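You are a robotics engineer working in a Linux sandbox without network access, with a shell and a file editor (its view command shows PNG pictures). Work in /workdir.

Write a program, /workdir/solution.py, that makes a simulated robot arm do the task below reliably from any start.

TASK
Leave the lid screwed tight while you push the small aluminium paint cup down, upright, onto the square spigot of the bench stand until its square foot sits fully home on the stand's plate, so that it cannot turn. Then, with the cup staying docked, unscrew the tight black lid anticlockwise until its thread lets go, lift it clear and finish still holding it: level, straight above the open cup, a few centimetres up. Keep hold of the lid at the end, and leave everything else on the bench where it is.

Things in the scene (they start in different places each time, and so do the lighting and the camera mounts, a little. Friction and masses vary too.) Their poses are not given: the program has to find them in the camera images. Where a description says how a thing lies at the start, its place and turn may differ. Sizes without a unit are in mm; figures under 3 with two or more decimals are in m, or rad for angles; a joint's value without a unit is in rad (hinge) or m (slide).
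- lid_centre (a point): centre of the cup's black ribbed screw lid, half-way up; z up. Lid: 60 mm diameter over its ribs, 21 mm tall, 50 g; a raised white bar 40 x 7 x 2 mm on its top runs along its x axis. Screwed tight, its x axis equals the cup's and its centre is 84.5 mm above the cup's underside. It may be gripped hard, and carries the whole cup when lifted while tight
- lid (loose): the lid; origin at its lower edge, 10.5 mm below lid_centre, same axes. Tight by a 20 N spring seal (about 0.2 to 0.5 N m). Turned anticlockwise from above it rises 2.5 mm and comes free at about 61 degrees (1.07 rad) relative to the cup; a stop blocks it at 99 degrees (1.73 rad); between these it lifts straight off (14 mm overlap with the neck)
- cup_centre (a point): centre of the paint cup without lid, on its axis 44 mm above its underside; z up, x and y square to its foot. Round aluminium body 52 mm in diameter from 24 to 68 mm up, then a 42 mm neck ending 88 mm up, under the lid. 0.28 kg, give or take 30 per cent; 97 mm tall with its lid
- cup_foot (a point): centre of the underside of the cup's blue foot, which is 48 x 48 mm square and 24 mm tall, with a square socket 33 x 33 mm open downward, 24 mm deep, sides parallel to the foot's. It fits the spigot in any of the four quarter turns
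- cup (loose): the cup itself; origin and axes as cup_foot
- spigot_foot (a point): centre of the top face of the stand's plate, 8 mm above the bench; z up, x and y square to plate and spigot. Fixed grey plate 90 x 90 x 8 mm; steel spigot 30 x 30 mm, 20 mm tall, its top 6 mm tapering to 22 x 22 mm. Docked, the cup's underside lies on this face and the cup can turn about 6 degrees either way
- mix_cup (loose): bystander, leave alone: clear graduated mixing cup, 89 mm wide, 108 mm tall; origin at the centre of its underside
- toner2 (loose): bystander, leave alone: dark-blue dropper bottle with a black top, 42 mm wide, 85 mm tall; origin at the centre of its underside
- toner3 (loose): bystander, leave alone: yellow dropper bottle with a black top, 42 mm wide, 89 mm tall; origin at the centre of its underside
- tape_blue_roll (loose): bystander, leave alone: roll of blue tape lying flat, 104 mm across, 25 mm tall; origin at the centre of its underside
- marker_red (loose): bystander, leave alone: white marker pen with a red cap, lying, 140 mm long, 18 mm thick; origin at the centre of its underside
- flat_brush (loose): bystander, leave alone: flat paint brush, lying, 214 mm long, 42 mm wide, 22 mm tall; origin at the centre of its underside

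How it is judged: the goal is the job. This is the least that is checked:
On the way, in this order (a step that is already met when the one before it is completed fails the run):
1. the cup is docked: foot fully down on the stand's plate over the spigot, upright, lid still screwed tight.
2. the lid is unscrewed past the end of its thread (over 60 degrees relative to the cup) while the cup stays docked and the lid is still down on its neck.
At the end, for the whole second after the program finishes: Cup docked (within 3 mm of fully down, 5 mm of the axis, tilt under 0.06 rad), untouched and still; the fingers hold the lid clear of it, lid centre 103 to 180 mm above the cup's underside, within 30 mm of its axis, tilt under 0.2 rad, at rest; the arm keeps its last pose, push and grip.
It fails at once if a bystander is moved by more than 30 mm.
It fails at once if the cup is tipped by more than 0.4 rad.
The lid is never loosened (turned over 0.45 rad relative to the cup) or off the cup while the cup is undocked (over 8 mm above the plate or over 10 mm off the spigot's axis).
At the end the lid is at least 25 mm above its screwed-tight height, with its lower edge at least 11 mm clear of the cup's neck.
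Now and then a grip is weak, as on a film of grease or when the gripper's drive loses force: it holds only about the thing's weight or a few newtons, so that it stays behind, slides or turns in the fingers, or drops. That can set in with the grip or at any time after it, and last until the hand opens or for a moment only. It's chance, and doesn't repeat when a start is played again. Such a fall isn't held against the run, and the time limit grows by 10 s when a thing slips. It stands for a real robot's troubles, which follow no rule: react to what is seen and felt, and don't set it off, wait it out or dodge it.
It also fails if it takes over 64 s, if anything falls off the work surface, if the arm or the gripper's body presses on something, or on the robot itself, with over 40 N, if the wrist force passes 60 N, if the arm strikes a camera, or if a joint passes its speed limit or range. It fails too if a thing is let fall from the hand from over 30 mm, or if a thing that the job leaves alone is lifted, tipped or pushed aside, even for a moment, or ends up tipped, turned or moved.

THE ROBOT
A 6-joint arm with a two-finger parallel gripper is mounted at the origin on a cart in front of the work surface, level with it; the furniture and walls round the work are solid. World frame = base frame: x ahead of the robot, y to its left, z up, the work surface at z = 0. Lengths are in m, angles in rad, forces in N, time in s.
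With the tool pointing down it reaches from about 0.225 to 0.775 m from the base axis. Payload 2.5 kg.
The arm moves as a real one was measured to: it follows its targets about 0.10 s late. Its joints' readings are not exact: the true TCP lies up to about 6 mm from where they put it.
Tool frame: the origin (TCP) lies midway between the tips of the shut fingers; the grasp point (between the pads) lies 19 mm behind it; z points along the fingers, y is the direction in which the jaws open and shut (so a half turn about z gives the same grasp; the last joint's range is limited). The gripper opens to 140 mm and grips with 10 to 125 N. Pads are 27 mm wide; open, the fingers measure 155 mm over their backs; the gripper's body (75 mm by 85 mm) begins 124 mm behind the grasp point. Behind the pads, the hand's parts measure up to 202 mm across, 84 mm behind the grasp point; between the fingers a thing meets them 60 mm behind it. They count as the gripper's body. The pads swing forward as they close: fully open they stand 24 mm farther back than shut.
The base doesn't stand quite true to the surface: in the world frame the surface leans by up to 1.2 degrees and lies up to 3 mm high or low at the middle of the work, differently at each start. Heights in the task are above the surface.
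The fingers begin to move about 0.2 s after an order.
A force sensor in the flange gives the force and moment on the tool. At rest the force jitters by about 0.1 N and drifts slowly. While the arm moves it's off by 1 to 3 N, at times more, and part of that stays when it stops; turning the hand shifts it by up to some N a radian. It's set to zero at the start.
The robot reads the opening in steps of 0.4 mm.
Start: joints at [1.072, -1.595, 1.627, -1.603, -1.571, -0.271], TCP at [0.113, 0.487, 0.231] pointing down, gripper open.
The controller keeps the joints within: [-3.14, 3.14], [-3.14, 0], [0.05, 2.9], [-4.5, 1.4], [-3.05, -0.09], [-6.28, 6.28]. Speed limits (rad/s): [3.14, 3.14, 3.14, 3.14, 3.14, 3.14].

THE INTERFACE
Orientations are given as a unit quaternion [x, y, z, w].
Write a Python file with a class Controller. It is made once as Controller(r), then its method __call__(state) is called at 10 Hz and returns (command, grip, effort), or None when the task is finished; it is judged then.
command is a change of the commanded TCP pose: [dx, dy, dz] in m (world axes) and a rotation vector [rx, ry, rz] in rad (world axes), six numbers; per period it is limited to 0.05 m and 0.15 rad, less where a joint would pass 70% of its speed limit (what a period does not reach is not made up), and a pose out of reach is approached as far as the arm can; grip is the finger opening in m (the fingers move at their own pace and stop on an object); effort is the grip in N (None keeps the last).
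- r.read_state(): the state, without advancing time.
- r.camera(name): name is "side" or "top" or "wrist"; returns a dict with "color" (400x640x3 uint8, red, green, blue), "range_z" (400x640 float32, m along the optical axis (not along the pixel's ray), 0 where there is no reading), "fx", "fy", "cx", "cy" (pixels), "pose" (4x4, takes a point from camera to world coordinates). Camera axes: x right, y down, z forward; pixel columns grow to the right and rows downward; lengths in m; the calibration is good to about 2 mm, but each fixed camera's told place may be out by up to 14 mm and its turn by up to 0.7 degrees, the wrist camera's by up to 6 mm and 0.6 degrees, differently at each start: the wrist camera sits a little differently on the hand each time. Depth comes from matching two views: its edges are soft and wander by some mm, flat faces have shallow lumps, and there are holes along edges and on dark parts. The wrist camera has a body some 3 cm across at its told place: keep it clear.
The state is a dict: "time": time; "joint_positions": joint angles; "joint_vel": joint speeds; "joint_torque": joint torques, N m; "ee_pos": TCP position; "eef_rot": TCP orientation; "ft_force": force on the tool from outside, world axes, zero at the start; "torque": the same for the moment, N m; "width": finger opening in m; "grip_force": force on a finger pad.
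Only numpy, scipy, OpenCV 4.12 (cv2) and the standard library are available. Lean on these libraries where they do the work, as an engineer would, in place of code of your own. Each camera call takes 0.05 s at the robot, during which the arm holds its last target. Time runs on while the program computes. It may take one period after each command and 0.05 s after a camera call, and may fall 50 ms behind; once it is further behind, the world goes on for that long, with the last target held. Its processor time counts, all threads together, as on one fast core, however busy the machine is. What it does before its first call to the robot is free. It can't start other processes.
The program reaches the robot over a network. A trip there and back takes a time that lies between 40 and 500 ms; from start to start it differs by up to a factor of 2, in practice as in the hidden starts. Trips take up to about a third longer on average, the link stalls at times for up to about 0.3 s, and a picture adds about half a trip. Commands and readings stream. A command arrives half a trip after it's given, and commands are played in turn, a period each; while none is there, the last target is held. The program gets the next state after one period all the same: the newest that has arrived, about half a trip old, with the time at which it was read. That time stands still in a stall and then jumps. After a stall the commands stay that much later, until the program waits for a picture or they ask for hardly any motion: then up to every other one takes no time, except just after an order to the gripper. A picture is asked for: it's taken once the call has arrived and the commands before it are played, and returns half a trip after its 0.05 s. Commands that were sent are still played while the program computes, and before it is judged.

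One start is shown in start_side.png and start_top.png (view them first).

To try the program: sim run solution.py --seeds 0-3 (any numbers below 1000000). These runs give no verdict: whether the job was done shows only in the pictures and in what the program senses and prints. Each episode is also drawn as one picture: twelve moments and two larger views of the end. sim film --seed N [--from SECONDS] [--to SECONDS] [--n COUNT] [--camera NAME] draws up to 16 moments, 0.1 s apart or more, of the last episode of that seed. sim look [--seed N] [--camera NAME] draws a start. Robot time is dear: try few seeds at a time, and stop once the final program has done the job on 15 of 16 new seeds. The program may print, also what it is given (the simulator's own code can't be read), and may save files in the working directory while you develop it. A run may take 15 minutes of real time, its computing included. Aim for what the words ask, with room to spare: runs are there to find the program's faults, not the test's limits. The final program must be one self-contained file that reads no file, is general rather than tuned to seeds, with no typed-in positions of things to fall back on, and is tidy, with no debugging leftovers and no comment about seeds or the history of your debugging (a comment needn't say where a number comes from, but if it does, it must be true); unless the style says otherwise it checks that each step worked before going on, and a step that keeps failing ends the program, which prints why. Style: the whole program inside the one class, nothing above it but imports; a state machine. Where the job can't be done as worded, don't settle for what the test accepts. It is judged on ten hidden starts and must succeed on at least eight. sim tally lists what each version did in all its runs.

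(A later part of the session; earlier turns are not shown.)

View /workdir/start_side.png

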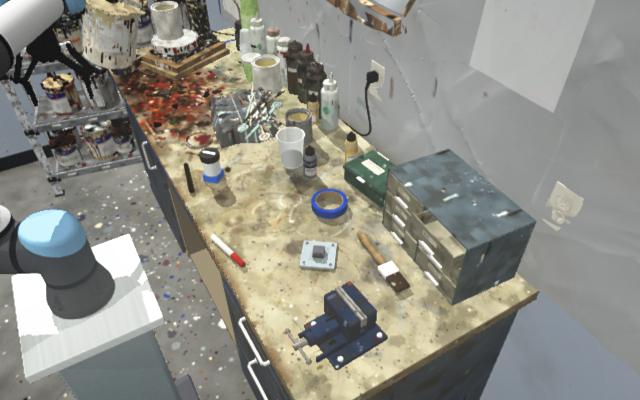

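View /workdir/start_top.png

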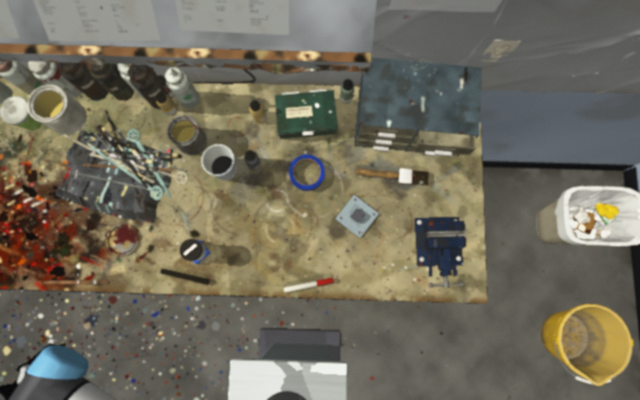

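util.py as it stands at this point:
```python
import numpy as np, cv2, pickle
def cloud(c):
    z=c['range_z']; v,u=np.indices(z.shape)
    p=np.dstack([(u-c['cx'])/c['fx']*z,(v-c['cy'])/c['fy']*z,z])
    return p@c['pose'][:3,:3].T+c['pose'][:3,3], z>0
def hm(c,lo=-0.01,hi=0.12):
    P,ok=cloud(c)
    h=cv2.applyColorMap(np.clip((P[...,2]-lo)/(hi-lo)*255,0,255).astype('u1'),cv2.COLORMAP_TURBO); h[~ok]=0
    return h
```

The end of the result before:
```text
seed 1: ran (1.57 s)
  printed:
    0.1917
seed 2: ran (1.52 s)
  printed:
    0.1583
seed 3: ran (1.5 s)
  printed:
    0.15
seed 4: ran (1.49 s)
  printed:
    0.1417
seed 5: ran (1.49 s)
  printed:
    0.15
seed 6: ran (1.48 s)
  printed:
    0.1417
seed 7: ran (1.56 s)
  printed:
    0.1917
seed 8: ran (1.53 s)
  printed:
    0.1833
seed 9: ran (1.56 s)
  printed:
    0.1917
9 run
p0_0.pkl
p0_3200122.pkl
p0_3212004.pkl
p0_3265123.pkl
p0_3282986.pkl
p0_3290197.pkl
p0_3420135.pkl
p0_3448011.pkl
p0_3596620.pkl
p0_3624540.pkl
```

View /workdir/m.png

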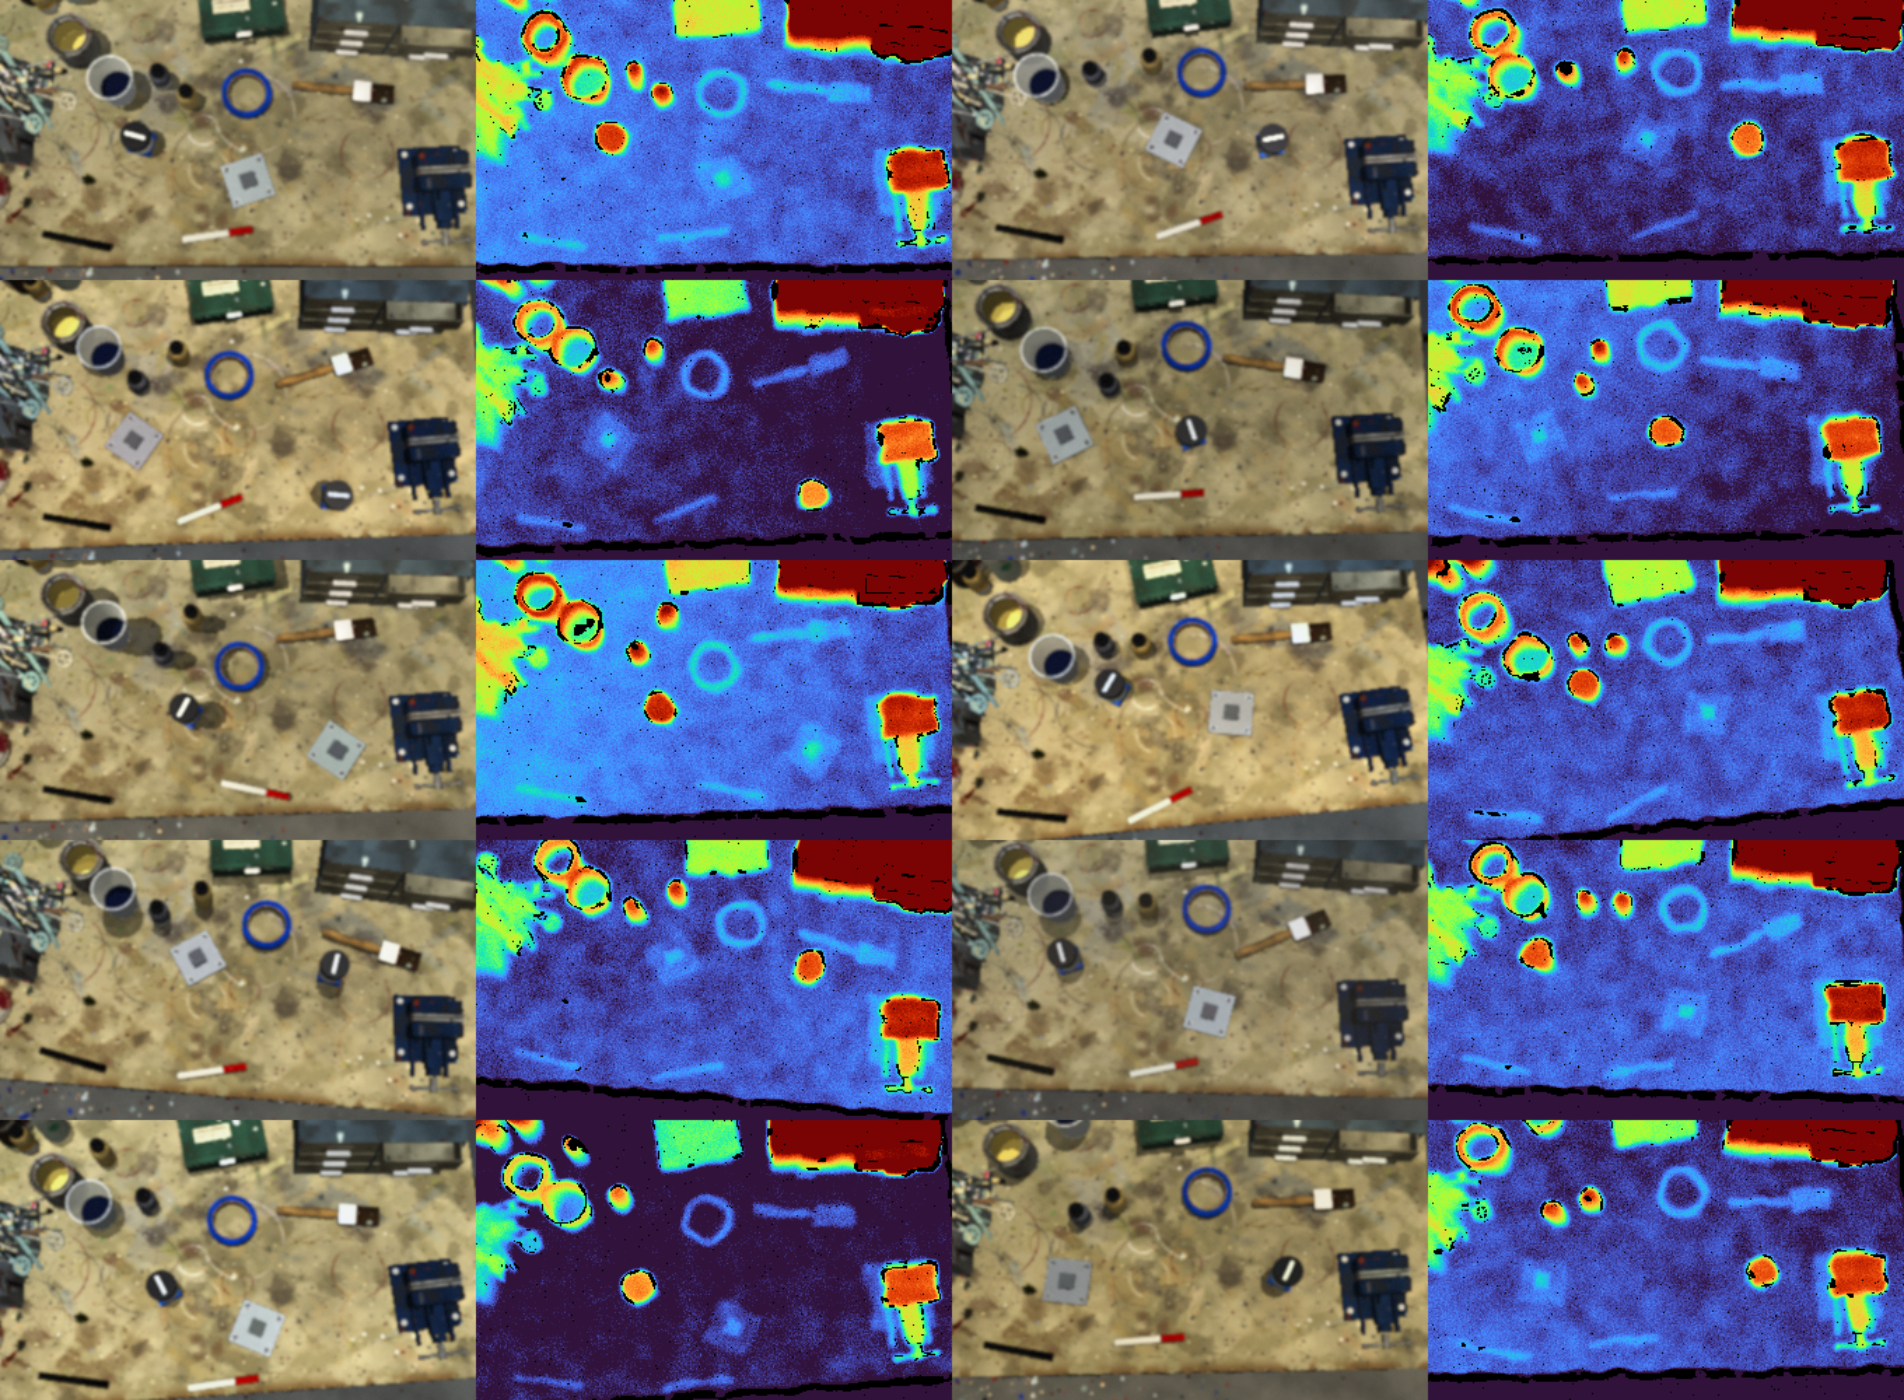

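```bash
cd /workdir; cat > coarse.py <<'E'
import numpy as np, cv2
class V:
    @staticmethod
    def cloud(cam, step=1):
        z = cam["range_z"][::step, ::step]
        v, u = np.indices(z.shape) * step
        p = np.dstack([(u - cam["cx"]) / cam["fx"] * z, (v - cam["cy"]) / cam["fy"] * z, z])[z > 0]
        return p @ cam["pose"][:3, :3].T + cam["pose"][:3, 3]
    @staticmethod
    def project(cam, p):
        c = (p - cam["pose"][:3, 3]) @ cam["pose"][:3, :3]
        return c[..., :2] / c[..., 2:] * [cam["fx"], cam["fy"]] + [cam["cx"], cam["cy"]]
    @staticmethod
    def fit_plane(p):
        A = np.c_[p[:, :2], np.ones(len(p))]
        near = np.abs(p[:, 2]) < 0.04
        plane = np.array([0, 0, np.median(p[near, 2])])
        for band in (0.02, 0.01, 0.005, 0.004):
            near = np.abs(p[:, 2] - A @ plane) < band
            plane = np.linalg.lstsq(A[near], p[near, 2], rcond=None)[0]
        return plane
    def sample(self, cam, image, p):
        uv = self.project(cam, p).astype(np.float32)
        return cv2.remap(image, uv[..., 0], uv[..., 1], cv2.INTER_LINEAR, borderMode=cv2.BORDER_REPLICATE)
    def survey(self, cam):
        cell=0.003
        p = self.cloud(cam)
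        p = p[(p[:,0]>0.25)&(p[:,0]<0.8)&(np.abs(p[:,1])<0.55)]
        plane = self.fit_plane(p[::5])
        p[:,2]-=p[:,:2]@plane[:2]+plane[2]
        X,Y=np.meshgrid(np.arange(0.25,0.8,cell),np.arange(-0.55,0.55,cell),indexing='ij')
        bench=plane[0]*X+plane[1]*Y+plane[2]
        col=cam['color'].astype(np.float32)
        z=cam['range_z']
        def view(h):
            P=np.dstack([X,Y,bench+h])
            rgb=self.sample(cam,col,P)
            uv=self.project(cam,P).astype(np.float32)
            d=cv2.remap(z,uv[...,0],uv[...,1],cv2.INTER_NEAREST)
            off=((P-cam['pose'][:3,3])@cam['pose'][:3,2]-d)
            return rgb,((np.abs(off)<0.015)&(d>0)).astype(np.float32),(d>0).astype(np.float32)
        def shape(half,yaw):
            g=np.arange(-half,half+1)*cell
            a,b=np.meshgrid(g,g,indexing='ij')
            return a*np.cos(yaw)+b*np.sin(yaw),b*np.cos(yaw)-a*np.sin(yaw)
        def match(im,t):
            h=len(t)//2
            return np.pad(cv2.matchTemplate(im,t.astype(np.float32),cv2.TM_CCOEFF_NORMED),h)
        def best(scores,yaws):
            s=np.array(scores);k,i,j=np.unravel_index(s.argmax(),s.shape)
            m=s.max(0); m[np.hypot(X-X[i,j],Y-Y[i,j])<0.05]=0
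            return np.round([X[i,j],Y[i,j],yaws[k],s[k,i,j],m.max()],3)
        rgb,on,ok=view(0.012)
        tint=(rgb[...,2]-rgb[...,0])/(rgb.sum(2)+30); grey=rgb.mean(2)
        flat=cv2.blur(on,(25,25))/(cv2.blur(ok,(25,25))+0.05)
        yaws=np.radians(np.arange(0,90,10)); S=[]
        for y in yaws:
            sq=np.maximum(*np.abs(shape(22,y)))
            sq2=np.maximum(*np.abs(shape(10,y)))
            S.append((match(tint,sq<0.045)+0.5*match(grey,sq2>0.015))/1.5*np.minimum(flat/0.7,1))
        stand=best(S,yaws)
        rgb,on,ok=view(0.096); grey=rgb.mean(2)
        a,b=shape(15,0); r=np.hypot(a,b)
        disc=match(on+0.5*(1-ok),r<0.029)
        yaws=np.radians(np.arange(0,180,15)); S=[]
        for y in yaws:
            a,b=shape(7,y)
            S.append((match(grey,(np.abs(a)<0.02)&(np.abs(b)<0.005))+disc)/2)
        return plane.round(3),stand,best(S,yaws)
if __name__=='__main__':
    import glob,pickle,time
    for f in sorted(glob.glob('data/p0*')):
        t=time.process_time();print(*V().survey(pickle.load(open(f,'rb'))['top']),round(time.process_time()-t,2))
E
python3 coarse.py
```

```text
[-0.002  0.013  0.008] [ 0.496 -0.04   0.349  0.926  0.368] [0.577 0.176 1.309 0.874 0.554] 0.51
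[ 0.016 -0.001 -0.012] [ 0.559 -0.004  1.047  0.937  0.362] [ 0.544 -0.202  1.833  0.874  0.541] 0.53
[-0.001  0.017 -0.007] [0.535 0.182 0.873 0.937 0.355] [ 0.4   -0.223  1.571  0.824  0.527] 0.39
[ 0.02   0.018 -0.011] [0.529 0.197 0.524 0.925 0.358] [ 0.52  -0.061  0.262  0.856  0.543] 0.38
[0.005 0.018 0.007] [ 0.454 -0.229  0.873  0.921  0.469] [0.541 0.074 2.618 0.856 0.584] 0.37
[-0.007 -0.002  0.006] [ 0.538 -0.127  1.396  0.948  0.36 ] [0.607 0.11  2.618 0.869 0.582] 0.4
[-0.009 -0.007  0.007] [0.616 0.071 0.524 0.916 0.361] [ 0.604 -0.205  2.88   0.826  0.567] 0.38
[-0.011 -0.003  0.01 ] [ 0.484 -0.088  1.396  0.923  0.382] [0.586 0.209 0.262 0.854 0.565] 0.38
[-0.016 -0.002 -0.003] [ 0.439 -0.064  1.047  0.93   0.377] [0.526 0.113 0.524 0.847 0.572] 0.38
[-0.018  0.008  0.009] [0.496 0.221 1.396 0.933 0.368] [ 0.502 -0.214  2.618  0.816  0.581] 0.38
```

```bash
cd /workdir; cat > probe1.py <<'E'
import numpy as np, pickle, os, sys
from scipy.spatial.transform import Rotation as Rot
exec(open('/workdir/coarse.py').read().split("if __name__")[0])
def down(yaw): return Rot.from_euler('z',yaw)*Rot.from_euler('x',np.pi)
class Controller:
    def __init__(s,r):
        s.r=r; s.g=None; s.grip=0.14; s.eff=60; s.log=[]; s.pics=[]
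    def __call__(s,st):
        s.st=st
        if s.g is None:
            s.p=st['ee_pos'].copy(); s.R=Rot.from_quat(st['eef_rot']); s.g=s.run()
        try: c=next(s.g)
        except StopIteration:
            pickle.dump((s.log,s.pics),open('data/p1_%d.pkl'%s.id,'wb')); return None
        s.log.append(dict(st,p=s.p.copy(),q=s.R.as_quat()))
        return c,s.grip,s.eff
    def step(s,p,R):
        c=np.r_[p-s.p,(R*s.R.inv()).as_rotvec()]; s.p=np.array(p); s.R=R; return c
    def move(s,p,R,v=0.3,w=1.3):
        p0,R0=s.p.copy(),s.R; rv=(R*R0.inv()).as_rotvec(); p=np.array(p)
        n=int(np.ceil(max(np.linalg.norm(p-p0)/v,np.linalg.norm(rv)/w,0.2)*15))
        for k in range(1,n+1):
            t=k/n; t=t*t*(3-2*t)
            yield s.step(p0+t*(p-p0),Rot.from_rotvec(rv*t)*R0)
    def wait(s,n):
        for _ in range(n): yield np.zeros(6)
    def pic(s,tag):
        yield from s.wait(3)
        c=s.r.camera('wrist'); st=s.r.read_state(); s.pics.append((tag,c,st,s.p.copy(),s.R.as_quat())); print(tag,st['time'],(st['ee_pos']-s.p).round(5),st['ft_force'].round(2),st['width'])
    def run(s):
        top=s.r.camera('top'); s.id=int(top['pose'][0,3]*1e7)
        pl,stand,cup=V().survey(top); print(pl,stand,cup)
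        s.top=top
        yield from s.move([*stand[:2],0.15],down(0.8)); yield from s.pic('stand_a')
        yield from s.move([*stand[:2],0.15],down(-0.8)); yield from s.pic('stand_b')
        yield from s.move([*stand[:2],0.15],down(0)); yield from s.pic('stand_c')
        s.grip=0.095
        yield from s.move([*cup[:2],0.15],down(0)); yield from s.pic('cup')
        c=s.pics[-1][1]; P=V.cloud(c); m=(np.hypot(*(P[:,:2]-cup[:2]).T)<0.055)&(abs(P[:,2]-0.095)<0.015); P=P[m]
        ctr=(np.percentile(P,2,axis=0)+np.percentile(P,98,axis=0))/2; zt=np.median(P[:,2]); print(ctr,zt)
        yield from s.move([*ctr[:2],zt-0.0295],down(0),v=0.15); yield from s.pic('around')
        s.grip=0; yield from s.wait(10); yield from s.pic('gripped')
        yield from s.move(s.p+[0,0,0.04],down(0),v=0.1); yield from s.pic('lifted')
        yield from s.move([*stand[:2],s.p[2]],down(stand[2]-cup[2]-np.round((stand[2]-cup[2])/(np.pi/2))*np.pi/2),v=0.2); yield from s.pic('hover')
E
sim run probe1.py --seeds 0-1; cat > show.py <<'E'
from util import *
import sys
log,pics=pickle.load(open(sys.argv[1],'rb'))
rows=[np.hstack([c['color'][...,::-1],hm(c)]) for t,c,*_ in pics]
if len(rows)%2: rows.append(rows[0]*0)
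cv2.imwrite('m.png',cv2.resize(np.vstack([np.hstack(rows[i:i+2]) for i in range(0,len(rows),2)]),None,fx=.78,fy=.78,interpolation=cv2.INTER_AREA))
E
ls data/p1*; python3 show.py $(ls data/p1*|head -1)
```

View /workdir/m.png

```text
seed 0: ran (17.28 s, 0.05 s of it while the program computed)
  peaks (forces smoothed over 0.04 s; joint_speed as a share of its limit): {'wrist_N': 8.1, 'joint_speed': 0.4}
  printed:
    [-0.002  0.013  0.008] [ 0.496 -0.04   0.349  0.926  0.368] [0.577 0.176 1.309 0.874 0.554]
    stand_a 3.975 [-1.e-05  0.e+00  0.e+00] [ 3.82 -1.68 -0.27] 0.13986
    stand_b 6.375 [1.e-05 1.e-05 1.e-05] [  4.48 -13.47  -0.5 ] 0.13986
    stand_c 7.8833 [-1.e-05 -1.e-05 -1.e-05] [ 6.86 -7.56 -0.1 ] 0.13986
    cup 9.5833 [-1.e-05  1.e-05 -0.e+00] [ 6.85 -8.38 -0.14] 0.094878
    [0.56128691 0.17601237 0.09299879] 0.09827570500561184
    around 11.025 [1.e-05 0.e+00 1.e-05] [ 6.72 -7.71  0.67] 0.094878
    gripped 12.5417 [0.00032 0.00011 0.00058] [ 5.43 -7.74  7.04] 0.055566000000000004
    lifted 13.7417 [-2.9e-04 -1.0e-05 -3.9e-04] [ 6.75 -7.79 -4.52] 0.055566000000000004
    hover 15.9333 [-0.00027  0.00011 -0.00034] [ 5.85 -2.27 -4.1 ] 0.055566000000000004
seed 1: ran (19.88 s)
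  peaks (forces smoothed over 0.04 s; joint_speed as a share of its limit): {'wrist_N': 7.88, 'joint_speed': 0.4}
  printed:
    [-0.018  0.008  0.009] [0.496 0.221 1.396 0.933 0.368] [ 0.502 -0.214  2.618  0.816  0.581]
    stand_a 3.2167 [-1.e-05 -0.e+00 -0.e+00] [-3.27 -0.58  0.25] 0.13986
    stand_b 5.6833 [-1.e-05 -1.e-05 -1.e-05] [-9.58  4.43  0.22] 0.13986
    stand_c 7.2917 [-0. -0.  0.] [-7.06  0.42  0.17] 0.13986
    cup 10.0667 [-1.e-05 -1.e-05 -0.e+00] [-7.38  0.94 -0.02] 0.094878
    [ 0.50875246 -0.22561035  0.08988351] 0.09308634018602233
    around 11.5667 [-1.e-05  0.e+00 -0.e+00] [-7.05  0.1   0.12] 0.094878
    gripped 13.1583 [ 0.00032 -0.00025  0.00056] [-7.94  0.68  6.88] 0.055188
    lifted 14.475 [-0.0002   0.00015 -0.00032] [-7.01  0.47 -3.88] 0.055188
    hover 18.5083 [-2.5e-04 -5.0e-05 -3.2e-04] [-5.27 -1.61 -3.24] 0.055188
seed 0 drawn, picture: /workdir/pics/film_12_0.png
seed 1 drawn, picture: /workdir/pics/film_12_1.png
2 run
data/p1_3505170.pkl
data/p1_3624540.pkl
```

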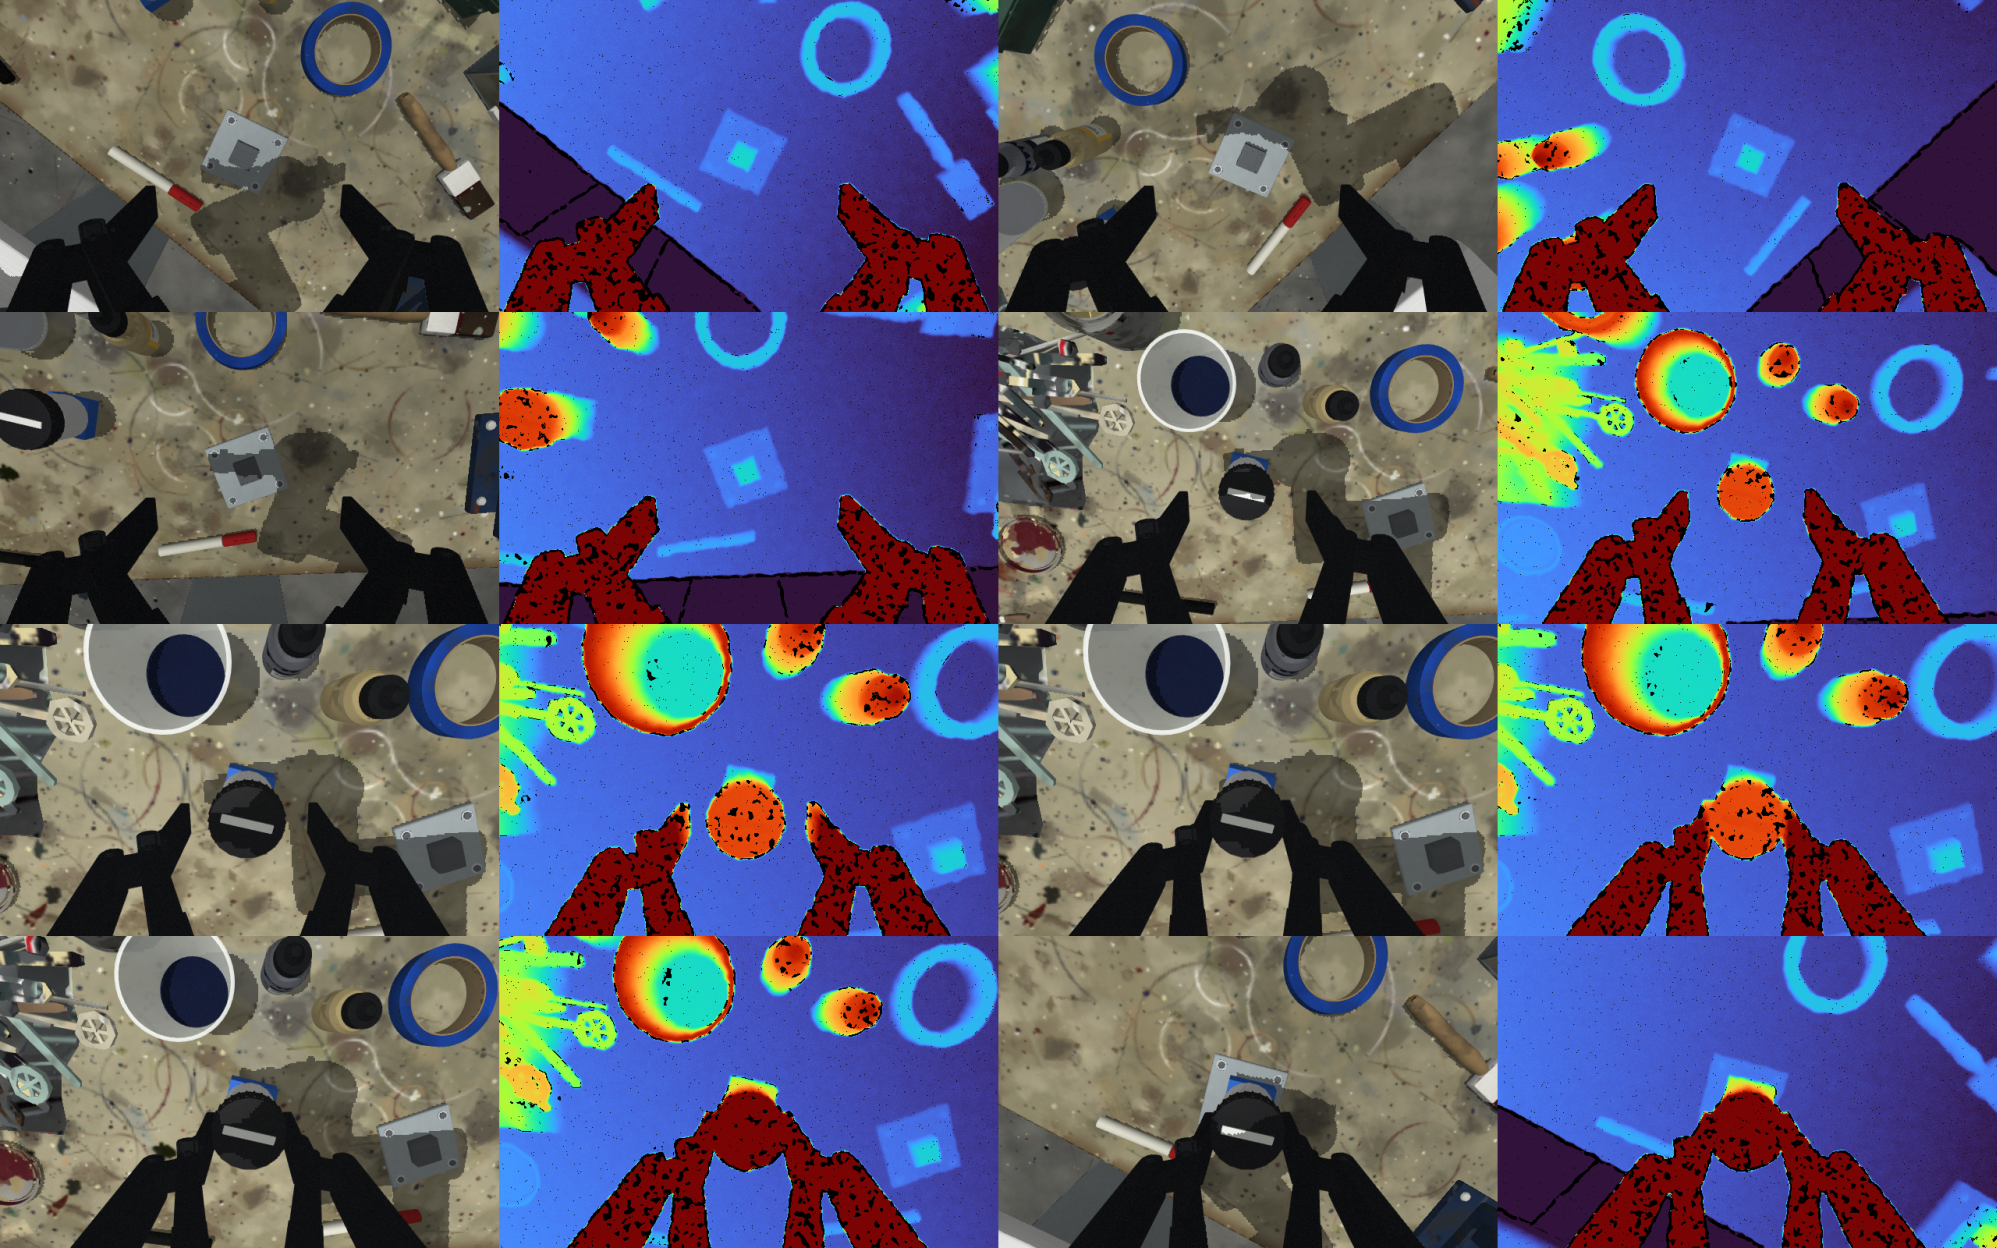

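```bash
cd /workdir; python3 -c "
from util import *
import glob
rows=[]
for f in sorted(glob.glob('data/p1*')):
  log,pics=pickle.load(open(f,'rb'))
  a=[];b=[];d=[]
  for i in (0,2,4,5,7):
    c=pics[i][1]; s=np.s_[140:320,245:385]
    rgb=c['color'].astype('f4')
    t=(rgb[...,2]-rgb[...,0])/(rgb.sum(2)+10)
    a.append(cv2.convertScaleAbs((rgb[...,::-1][s]/255)**0.6*255)); b.append(cv2.cvtColor(np.clip(t[s]*800+128,0,255).astype('u1'),cv2.COLOR_GRAY2BGR))
  rows+= [np.hstack(a),np.hstack(b)]
cv2.imwrite('m.png',cv2.resize(np.vstack(rows),None,fx=2.6,fy=2.6,interpolation=0))
from scipy.spatial.transform import Rotation as R
for t,c,st,p,q in pics:
  T=np.eye(4);T[:3,:3]=R.from_quat(st['eef_rot']).as_matrix();T[:3,3]=st['ee_pos']
  X=np.linalg.inv(T)@c['pose']; print(t,X[:3,3].round(5),R.from_matrix(X[:3,:3]).as_rotvec().round(5),c['fx'],c['cx'],c['cy'],st['joint_positions'].round(2),st['torque'].round(3),st['grip_force'])
for l in log[95:135]: print(round(l['time'],2),l['width'],round(l['grip_force'],1),l['ft_force'].round(1),l['torque'].round(2),(l['p']*1000).round(1),(l['ee_pos']*1000).round(1))
"
```

View /workdir/m.png

```text
stand_a [ 0.08223  0.00495 -0.22368] [-0.19533 -0.19456  1.56195] 358.7105423440752 323.4793171056608 199.43882114185848 [ 0.17 -1.46  1.7  -1.81 -1.57 -0.63] [0.004 0.011 0.012] 0.0
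stand_b [ 0.08223  0.00493 -0.2237 ] [-0.19531 -0.19454  1.56188] 358.7105423440752 323.4793171056608 199.43882114185848 [ 0.17 -1.46  1.7  -1.81 -1.57  0.97] [ 0.039  0.053 -0.125] 0.0
stand_c [ 0.08223  0.00495 -0.22368] [-0.19534 -0.19458  1.56202] 358.7105423440752 323.4793171056608 199.43882114185848 [ 0.17 -1.46  1.7  -1.81 -1.57  0.17] [ 0.017  0.039 -0.027] 0.0
cup [ 0.08223  0.00495 -0.22368] [-0.19533 -0.19457  1.56195] 358.7105423440752 323.4793171056608 199.43882114185848 [-0.65 -1.46  1.69 -1.81 -1.57 -0.65] [ 0.026  0.027 -0.025] 0.0
around [ 0.08223  0.00495 -0.22368] [-0.19533 -0.1946   1.56194] 358.7105423440752 323.4793171056608 199.43882114185848 [-0.66 -1.36  1.82 -2.02 -1.57 -0.66] [ 0.029  0.014 -0.028] 0.0
gripped [ 0.08223  0.00494 -0.22368] [-0.19533 -0.19457  1.56194] 358.7105423440752 323.4793171056608 199.43882114185848 [-0.66 -1.36  1.82 -2.02 -1.57 -0.66] [ 0.132  0.242 -0.024] 59.153689981321804
lifted [ 0.08222  0.00494 -0.22369] [-0.19532 -0.19454  1.56195] 358.7105423440752 323.4793171056608 199.43882114185848 [-0.66 -1.4   1.75 -1.92 -1.57 -0.66] [ 0.031  0.066 -0.021] 60.239028253708966
hover [ 0.08222  0.00493 -0.22369] [-0.19534 -0.19457  1.56193] 358.7105423440752 323.4793171056608 199.43882114185848 [ 0.17 -1.43  1.79 -1.93 -1.57 -0.18] [ 0.009  0.07  -0.026] 60.299038974917494
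10.88 0.094878 0.0 [-7.3  0.4  0.6] [ 0.01  0.02 -0.04] [ 508.8 -225.6   63.6] [ 506.5 -221.7   93.5]
10.97 0.094878 0.0 [-6.5  0.3  1. ] [ 0.01  0.   -0.02] [ 508.8 -225.6   63.6] [ 507.4 -223.3   81. ]
11.07 0.094878 0.0 [-7.5  0.4  0.8] [ 0.01 -0.01 -0.02] [ 508.8 -225.6   63.6] [ 508.1 -224.5   71.1]
11.18 0.094878 0.0 [-7.1  0.2  0.4] [ 0.01  0.01 -0.03] [ 508.8 -225.6   63.6] [ 508.5 -225.3   65.5]
11.28 0.094878 0.0 [-7.   0.1  0.3] [ 0.02  0.02 -0.03] [ 508.8 -225.6   63.6] [ 508.6 -225.5   63.7]
11.67 0.094878 0.0 [-7.   0.   0.2] [ 0.04  0.02 -0.04] [ 508.8 -225.6   63.6] [ 508.8 -225.6   63.6]
11.78 0.094878 0.0 [-6.9  0.3  0.4] [ 0.03  0.02 -0.03] [ 508.8 -225.6   63.6] [ 508.7 -225.6   63.6]
11.86 0.094878 0.0 [-7.   0.2  0.4] [ 0.03  0.01 -0.04] [ 508.8 -225.6   63.6] [ 508.8 -225.6   63.6]
11.97 0.08505 0.0 [-6.9 -0.   0.2] [ 0.02  0.02 -0.04] [ 508.8 -225.6   63.6] [ 508.8 -225.6   63.6]
12.07 0.060102 0.2 [-7.2 -4.1  2.4] [-0.75  0.05 -0.04] [ 508.8 -225.6   63.6] [ 508.8 -225.9   63.7]
12.17 0.055188 59.1 [-7.9  0.7  6.9] [ 0.16  0.26 -0.02] [ 508.8 -225.6   63.6] [ 509.1 -225.9   64.1]
12.27 0.055188 59.1 [-7.8  0.8  6.7] [ 0.14  0.26 -0.01] [ 508.8 -225.6   63.6] [ 509.1 -225.9   64.1]
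12.37 0.055188 59.1 [-7.8  0.8  6.8] [ 0.14  0.25 -0.01] [ 508.8 -225.6   63.6] [ 509.1 -225.9   64.1]
12.47 0.055188 59.1 [-7.7  0.8  7. ] [ 0.13  0.26 -0.01] [ 508.8 -225.6   63.6] [ 509.1 -225.9   64.1]
12.57 0.055188 59.2 [-7.8  0.8  7. ] [ 0.15  0.26 -0.02] [ 508.8 -225.6   63.6] [ 509.1 -225.9   64.1]
12.67 0.055188 59.2 [-7.9  0.8  6.9] [ 0.14  0.25 -0.01] [ 508.8 -225.6   63.6] [ 509.1 -225.9   64.1]
12.77 0.055188 59.2 [-7.9  0.7  7. ] [ 0.15  0.25 -0.01] [ 508.8 -225.6   63.6] [ 509.1 -225.8   64.1]
12.87 0.055188 59.2 [-7.9  0.8  6.9] [ 0.15  0.25 -0.01] [ 508.8 -225.6   65.8] [ 509.1 -225.9   64.1]
13.26 0.055188 59.2 [-7.9  0.8  6.9] [ 0.16  0.25 -0.01] [ 508.8 -225.6   71.5] [ 509.1 -225.9   64.1]
13.36 0.055188 59.2 [-7.4  0.5  6.1] [ 0.07  0.14 -0.02] [ 508.8 -225.6   79.3] [ 509.1 -225.9   64.2]
13.46 0.055188 60.2 [-7.   0.4 -3.9] [ 0.06  0.09 -0.03] [ 508.8 -225.6   87.8] [ 508.6 -225.5   64.8]
13.56 0.055188 60.2 [-7.   0.1 -3.9] [ 0.02  0.04 -0.04] [ 508.8 -225.6   95.7] [ 508.4 -225.4   68.6]
13.66 0.055188 60.2 [-6.4  0.3 -3.9] [ 0.03  0.06 -0.03] [ 508.8 -225.6  101.4] [ 508.5 -225.4   75.4]
13.77 0.055188 60.2 [-6.3  0.2 -4.1] [ 0.04  0.08 -0.02] [ 508.8 -225.6  103.6] [ 508.5 -225.5   84.2]
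13.86 0.055188 60.2 [-7.   0.6 -4.4] [ 0.03  0.09 -0.03] [ 508.8 -225.6  103.6] [ 508.6 -225.5   91.6]
13.96 0.055188 60.2 [-7.4  0.9 -3. ] [ 0.06  0.09 -0.02] [ 508.8 -225.6  103.6] [ 508.6 -225.5   98.2]
14.07 0.055188 60.2 [-7.2  0.2 -3. ] [ 0.03  0.07 -0.03] [ 508.8 -225.6  103.6] [ 508.6 -225.5  102.3]
14.16 0.055188 60.2 [-7.   0.6 -3.5] [ 0.06  0.05 -0.03] [ 508.7 -224.5  103.6] [ 508.6 -225.5  103.2]
14.57 0.055188 60.2 [-7.   0.5 -3.8] [ 0.02  0.06 -0.03] [ 508.6 -221.2  103.6] [ 508.5 -225.5  103.3]
14.67 0.055188 60.2 [-6.9  0.2 -3.7] [-0.    0.06 -0.02] [ 508.5 -215.8  103.6] [ 508.6 -225.4  103.3]
14.77 0.055188 60.2 [-6.9 -0.  -3.8] [-0.03  0.06 -0.04] [ 508.3 -208.5  103.6] [ 508.5 -224.8  103.3]
14.87 0.055188 60.2 [-7.3 -0.4 -3.5] [-0.06  0.04 -0.05] [ 508.  -199.5  103.6] [ 508.4 -222.4  103.2]
14.97 0.055188 60.2 [-7.1 -0.9 -3.2] [-0.05  0.05 -0.06] [ 507.7 -188.8  103.6] [ 508.3 -218.1  103.2]
15.07 0.055188 60.2 [-6.5 -0.8 -3.1] [-0.05  0.05 -0.03] [ 507.4 -176.6  103.6] [ 508.1 -211.1  103.2]
15.17 0.055188 60.2 [-7.1 -0.8 -3.6] [-0.04  0.06 -0.03] [ 507.  -163.1  103.6] [ 507.9 -203.5  103.2]
15.27 0.055188 60.2 [-7.4  0.3 -3.4] [-0.02  0.05 -0.04] [ 506.5 -148.3  103.6] [ 507.7 -193.6  103.3]
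15.37 0.055188 60.2 [-6.4 -1.3 -3.1] [-0.03  0.05 -0.04] [ 506.1 -132.4  103.6] [ 507.3 -182.1  103.3]
15.47 0.055188 60.2 [-7.3 -1.  -3.6] [-0.02  0.06 -0.05] [ 505.6 -115.6  103.6] [ 507.  -169.3  103.3]
15.53 0.055188 60.2 [-7.1  0.1 -3.4] [ 0.01  0.06 -0.03] [505.1 -98.  103.6] [ 506.7 -159.9  103.3]
15.67 0.055188 60.3 [-7.3  2.4 -3.9] [ 0.47  0.06 -0.02] [504.6 -79.7 103.6] [ 506.2 -139.9  103.3]
```

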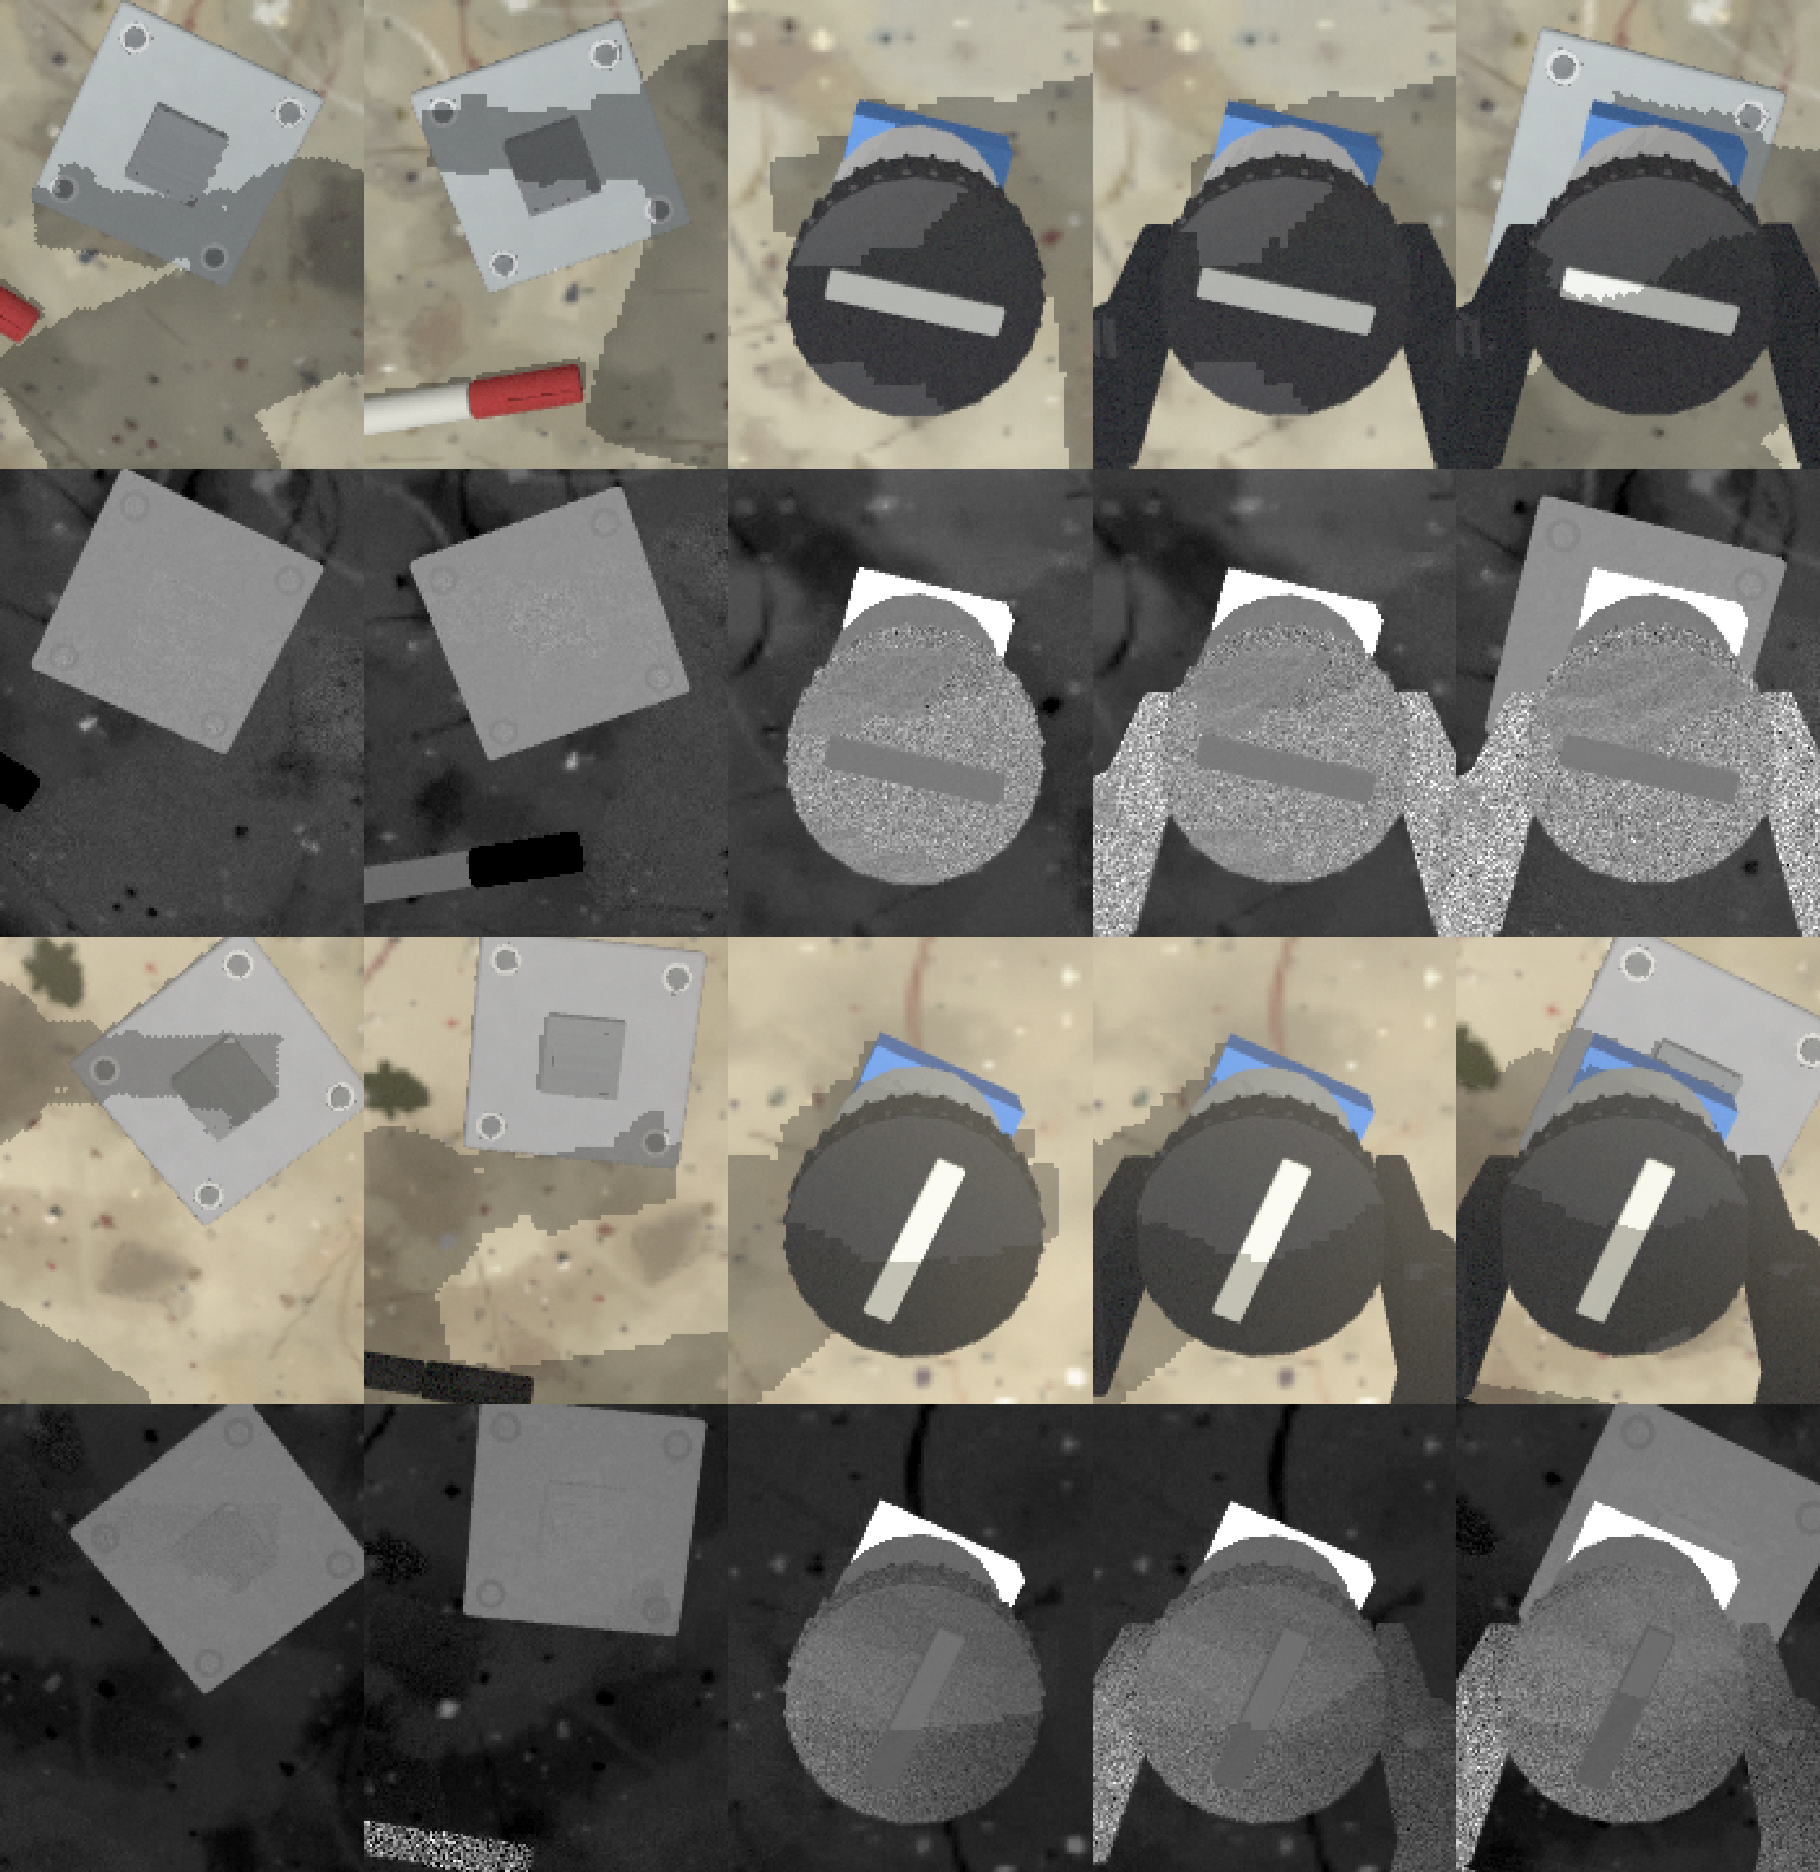

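```bash
cd /workdir; cat > fine.py <<'E'
import numpy as np, cv2
from scipy.optimize import least_squares
from scipy.spatial.transform import Rotation as Rot
from coarse import V
class F(V):
    def frame(self, n):
        return Rot.align_vectors([n],[[0,0,1.]])[0]
    def fit_box(self, cam, image, centre, yaw, up, size, reaches, visible=None):
        """centre = centre of top face"""
        level=self.frame(up); eye=cam['pose'][:3,3]; centre=np.array(centre)
        out=np.repeat([[1,0,0],[0,1,0],[-1,0,0],[0,-1,0]],24,axis=0).astype(float)
        along=np.cross([0,0,1],out)
        t=np.tile(np.linspace(-0.85,0.85,24),4)[:,None]
        rim=(out+t*along)*np.array(size)/2
        for reach in reaches:
            R=level*Rot.from_euler('z',yaw)
            n=R.apply(out); p=centre+R.apply(rim)
            p-=(np.sum((eye-p)*n,1)>0)[:,None]*size[2]*up
            s=np.linspace(-reach,reach,41)
            prof=self.sample(cam,image,p[:,None]+s[:,None]*n[:,None])
            from scipy.ndimage import gaussian_filter1d
            g=-gaussian_filter1d(prof,max(0.0006/(s[1]-s[0]),1),axis=1,order=1,mode='nearest')/(s[1]-s[0])
            k=g.argmax(1); peak=g.max(1)
            w=np.maximum(g-0.5*peak[:,None],0)*(np.abs(s-s[k][:,None])<0.002)
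            d=(w@s)/(w.sum(1)+1e-9)
            use=np.ones(len(p),bool) if visible is None else visible(p)
            use&=peak>0.4*np.percentile(peak[use],70)
            A=np.c_[out[:,:2],np.cross(rim,out)[:,2]/0.03,np.ones(len(p))][use]
            fit=least_squares(lambda x:np.r_[A@x-d[use],0.1*x[:3],(0.1 if visible is None else 3)*x[3]]*1000,np.zeros(4),loss='cauchy',f_scale=max(0.3,reach*100),x_scale=1e-3)
            x=fit.x
            centre=centre+R.apply([x[0],x[1],0]); yaw+=x[2]/0.03
        good=np.abs(A@x-d[use])<0.0006
        return centre,yaw,good.sum(),use.sum(),x[3],np.std((A@x-d[use])[good])
    def tint(self,cam):
        rgb=cam['color'].astype(np.float32); return (rgb[...,2]-rgb[...,0])/(rgb.sum(2)+10)
    def bench(self,cam,xy):
        p=self.cloud(cam,3); r=np.hypot(*(p[:,:2]-xy).T)
        pl=self.fit_plane(p[(r>0.07)&(r<0.2)])
        A=np.c_[p[:,:2],np.ones(len(p))]; m=(r>0.07)&(r<0.2)&(abs(A@pl-p[:,2])<0.002)
        pl=np.linalg.lstsq(A[m],p[m,2],rcond=None)[0]
        n=np.r_[-pl[:2],1]; return pl,n/np.linalg.norm(n),np.std(A[m]@pl-p[m,2])
if __name__=='__main__':
    import glob,pickle
    f=F(); np.set_printoptions(suppress=True,precision=2)
    for fn,st,cup in zip(sorted(glob.glob('data/p1*')),([0.496,-0.04,0.349],[0.496,0.221,1.396]),([0.5613,0.176,1.309],[0.5087,-0.2256,2.618])):
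        log,pics=pickle.load(open(fn,'rb'))
        for t,c,s,p,q in pics[:3]:
            pl,n,sd=f.bench(c,st[:2]); z=pl@[*st[:2],1]
            ctr,yaw,*r=f.fit_box(c,np.clip(f.tint(c),-.2,0.05),[*st[:2],z+0.008],st[2],n,(.09,.09,.008),(0.03,0.01,0.003,0.003))
            P=f.cloud(c); d=P-ctr; rr=np.hypot(*d[:,:2].T)
            print(t,ctr*1000,np.degrees(yaw).round(2),r[:2],np.array(r[2:])*1000,'n',np.degrees(n[:2]),round(sd*1000,2),'plate',np.median(d[(rr>.026)&(rr<.038)]@n)*1000,'spig',np.median(d[rr<.007]@n)*1000)
        for t,c,s,p,q in pics[3:]:
            xy=np.array(cup[:2]) if t!='hover' else p[:2]; yw=cup[2]+(Rot.from_quat(q)*Rot.from_quat(pics[3][4]).inv()).as_rotvec()[2]
            pl,n,sd=f.bench(c,xy); z=pl@[*xy,1]
            P=f.cloud(c); m=(np.hypot(*(P[:,:2]-xy).T)<0.022)&(P[:,2]>0.07); zt=np.median(P[m,2])
            ctr,yaw,*r=f.fit_box(c,np.log(c['color'].mean(2).astype('f4')+10),[*xy,zt+0.002],yw,n,(.04,.007,.002),(0.006,0.003,0.002,0.002))
            print(t,'bar',ctr*1000,(ctr-s['ee_pos'])*1000,np.degrees(yaw).round(2),r[:2],np.array(r[2:])*1000,'n',np.degrees(n[:2]),'h',round((zt-z)*1000,2))
            eye=c['pose'][:3,3]
            def vis(p):
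                ok=np.ones(len(p),bool)
                for dz,rad in ((0.002,.032),(0.023,.032),(0.073,0.0275),(0.05,0.0275)):
                    a=((ctr-dz*n-eye)@n)/((p-eye)@n); ok&=np.linalg.norm(eye+a[:,None]*(p-eye)-(ctr-dz*n),axis=1)>rad
                return ok
            c2,y2,*r=f.fit_box(c,np.clip(f.tint(c),0.05,.25),ctr-0.073*n,yaw,n,(.048,.048,.024),(0.005,0.002,0.002),vis)
            print('      foot',(c2-(ctr-0.073*n))*1000,np.degrees(y2-yaw).round(2),r[:2],np.array(r[2:])*1000)
E
python3 fine.py
```

```text
stand_a [485.62 -40.52   8.85] 19.73 [np.int64(96), np.int64(96)] [-0.35  0.15] n [ 0.85 -1.24] 0.77 plate 0.5303166860620873 spig 20.193331326437253
stand_b [484.37 -35.12   8.74] 19.7 [np.int64(96), np.int64(96)] [-0.34  0.14] n [ 0.19 -1.38] 0.77 plate 0.1282692322418356 spig 19.887388370310326
stand_c [483.79 -38.26   8.8 ] 19.66 [np.int64(96), np.int64(96)] [-0.34  0.14] n [ 0.55 -1.45] 0.78 plate 0.22494877039336128 spig 19.93325806655262
cup bar [560.73 175.79 100.55] [-16.26  -0.23 -49.44] 75.7 [np.int64(96), np.int64(96)] [-0.11  0.11] n [ 0.65 -1.25] h 95.58
      foot [-0.26 -0.08  0.  ] -0.04 [np.int64(34), np.int64(34)] [-0.02  0.23]
around bar [560.96 175.17 100.55] [-0.34 -0.85 31.76] 75.82 [np.int64(96), np.int64(96)] [-0.16  0.08] n [ 0.65 -1.27] h 95.58
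      foot [-0.28 -0.08  0.  ] 0.05 [np.int64(31), np.int64(31)] [-0.01  0.2 ]
gripped bar [561.42 173.72 100.7 ] [-0.19 -2.41 31.35] 75.84 [np.int64(96), np.int64(96)] [-0.17  0.08] n [ 0.66 -1.24] h 95.86
      foot [-0.6  -0.14  0.  ] -0.07 [np.int64(30), np.int64(30)] [-0.01  0.13]
lifted bar [560.89 173.62 139.67] [-0.11 -2.38 31.29] 75.73 [np.int64(96), np.int64(96)] [-0.17  0.07] n [ 0.64 -1.25] h 134.74
      foot [-0.73 -0.59 -0.  ] 0.17 [np.int64(30), np.int64(30)] [-0.    0.17]
hover bar [496.95 -42.03 139.69] [ 1.22 -2.14 31.25] 110.71 [np.int64(96), np.int64(96)] [-0.21  0.09] n [ 0.79 -1.31] h 136.95
      foot [-1.05 -1.55 -0.02] -0.04 [np.int64(24), np.int64(24)] [0.   0.15]
stand_a [499.98 207.53   5.39] 84.0 [np.int64(96), np.int64(96)] [-0.37  0.12] n [ 1.65 -0.01] 0.78 plate 268.9777158096055 spig 20.267473453204136
stand_b [505.04 211.91   5.38] 83.99 [np.int64(96), np.int64(96)] [-0.29  0.09] n [ 1.5 -0.2] 0.78 plate 1.0184214869937633 spig 20.070476917924267
stand_c [501.47 210.9    5.37] 83.98 [np.int64(96), np.int64(96)] [-0.33  0.12] n [ 1.63 -0.15] 0.77 plate 1.1026379540075293 spig 19.961935683830742
cup bar [ 512.61 -224.35  271.09] [ 10.62 -10.35 121.09] 146.94 [np.int64(54), np.int64(72)] [0.39 0.33] n [ 1.36 -0.47] h 271.43
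      foot [-0.43  1.64  0.02] 3.58 [np.int64(11), np.int64(32)] [0.   0.22]
around bar [ 507.95 -226.22   95.75] [-0.8  -0.61 32.17] 154.77 [np.int64(96), np.int64(96)] [-0.23  0.09] n [ 1.37 -0.48] h 95.62
      foot [-0.38 -0.03  0.01] 0.06 [np.int64(33), np.int64(33)] [-0.04  0.12]
gripped bar [ 508.13 -222.72   95.96] [-0.94  3.14 31.82] 155.64 [np.int64(96), np.int64(96)] [-0.25  0.13] n [ 1.39 -0.49] h 95.88
      foot [-0.48  0.2   0.01] -0.16 [np.int64(33), np.int64(33)] [-0.06  0.11]
lifted bar [ 507.63 -222.37  135.01] [-0.92  3.08 31.75] 155.65 [np.int64(96), np.int64(96)] [-0.23  0.11] n [ 1.35 -0.48] h 134.9
      foot [-0.64  0.4   0.02] -0.25 [np.int64(31), np.int64(31)] [-0.03  0.11]
hover bar [493.86 223.56 135.05] [-1.89  2.61 31.79] 175.55 [np.int64(96), np.int64(96)] [-0.25  0.13] n [ 1.65 -0.09] h 135.29
      foot [-0.35 -0.13  0.01] -0.04 [np.int64(33), np.int64(33)] [0.01 0.11]
```

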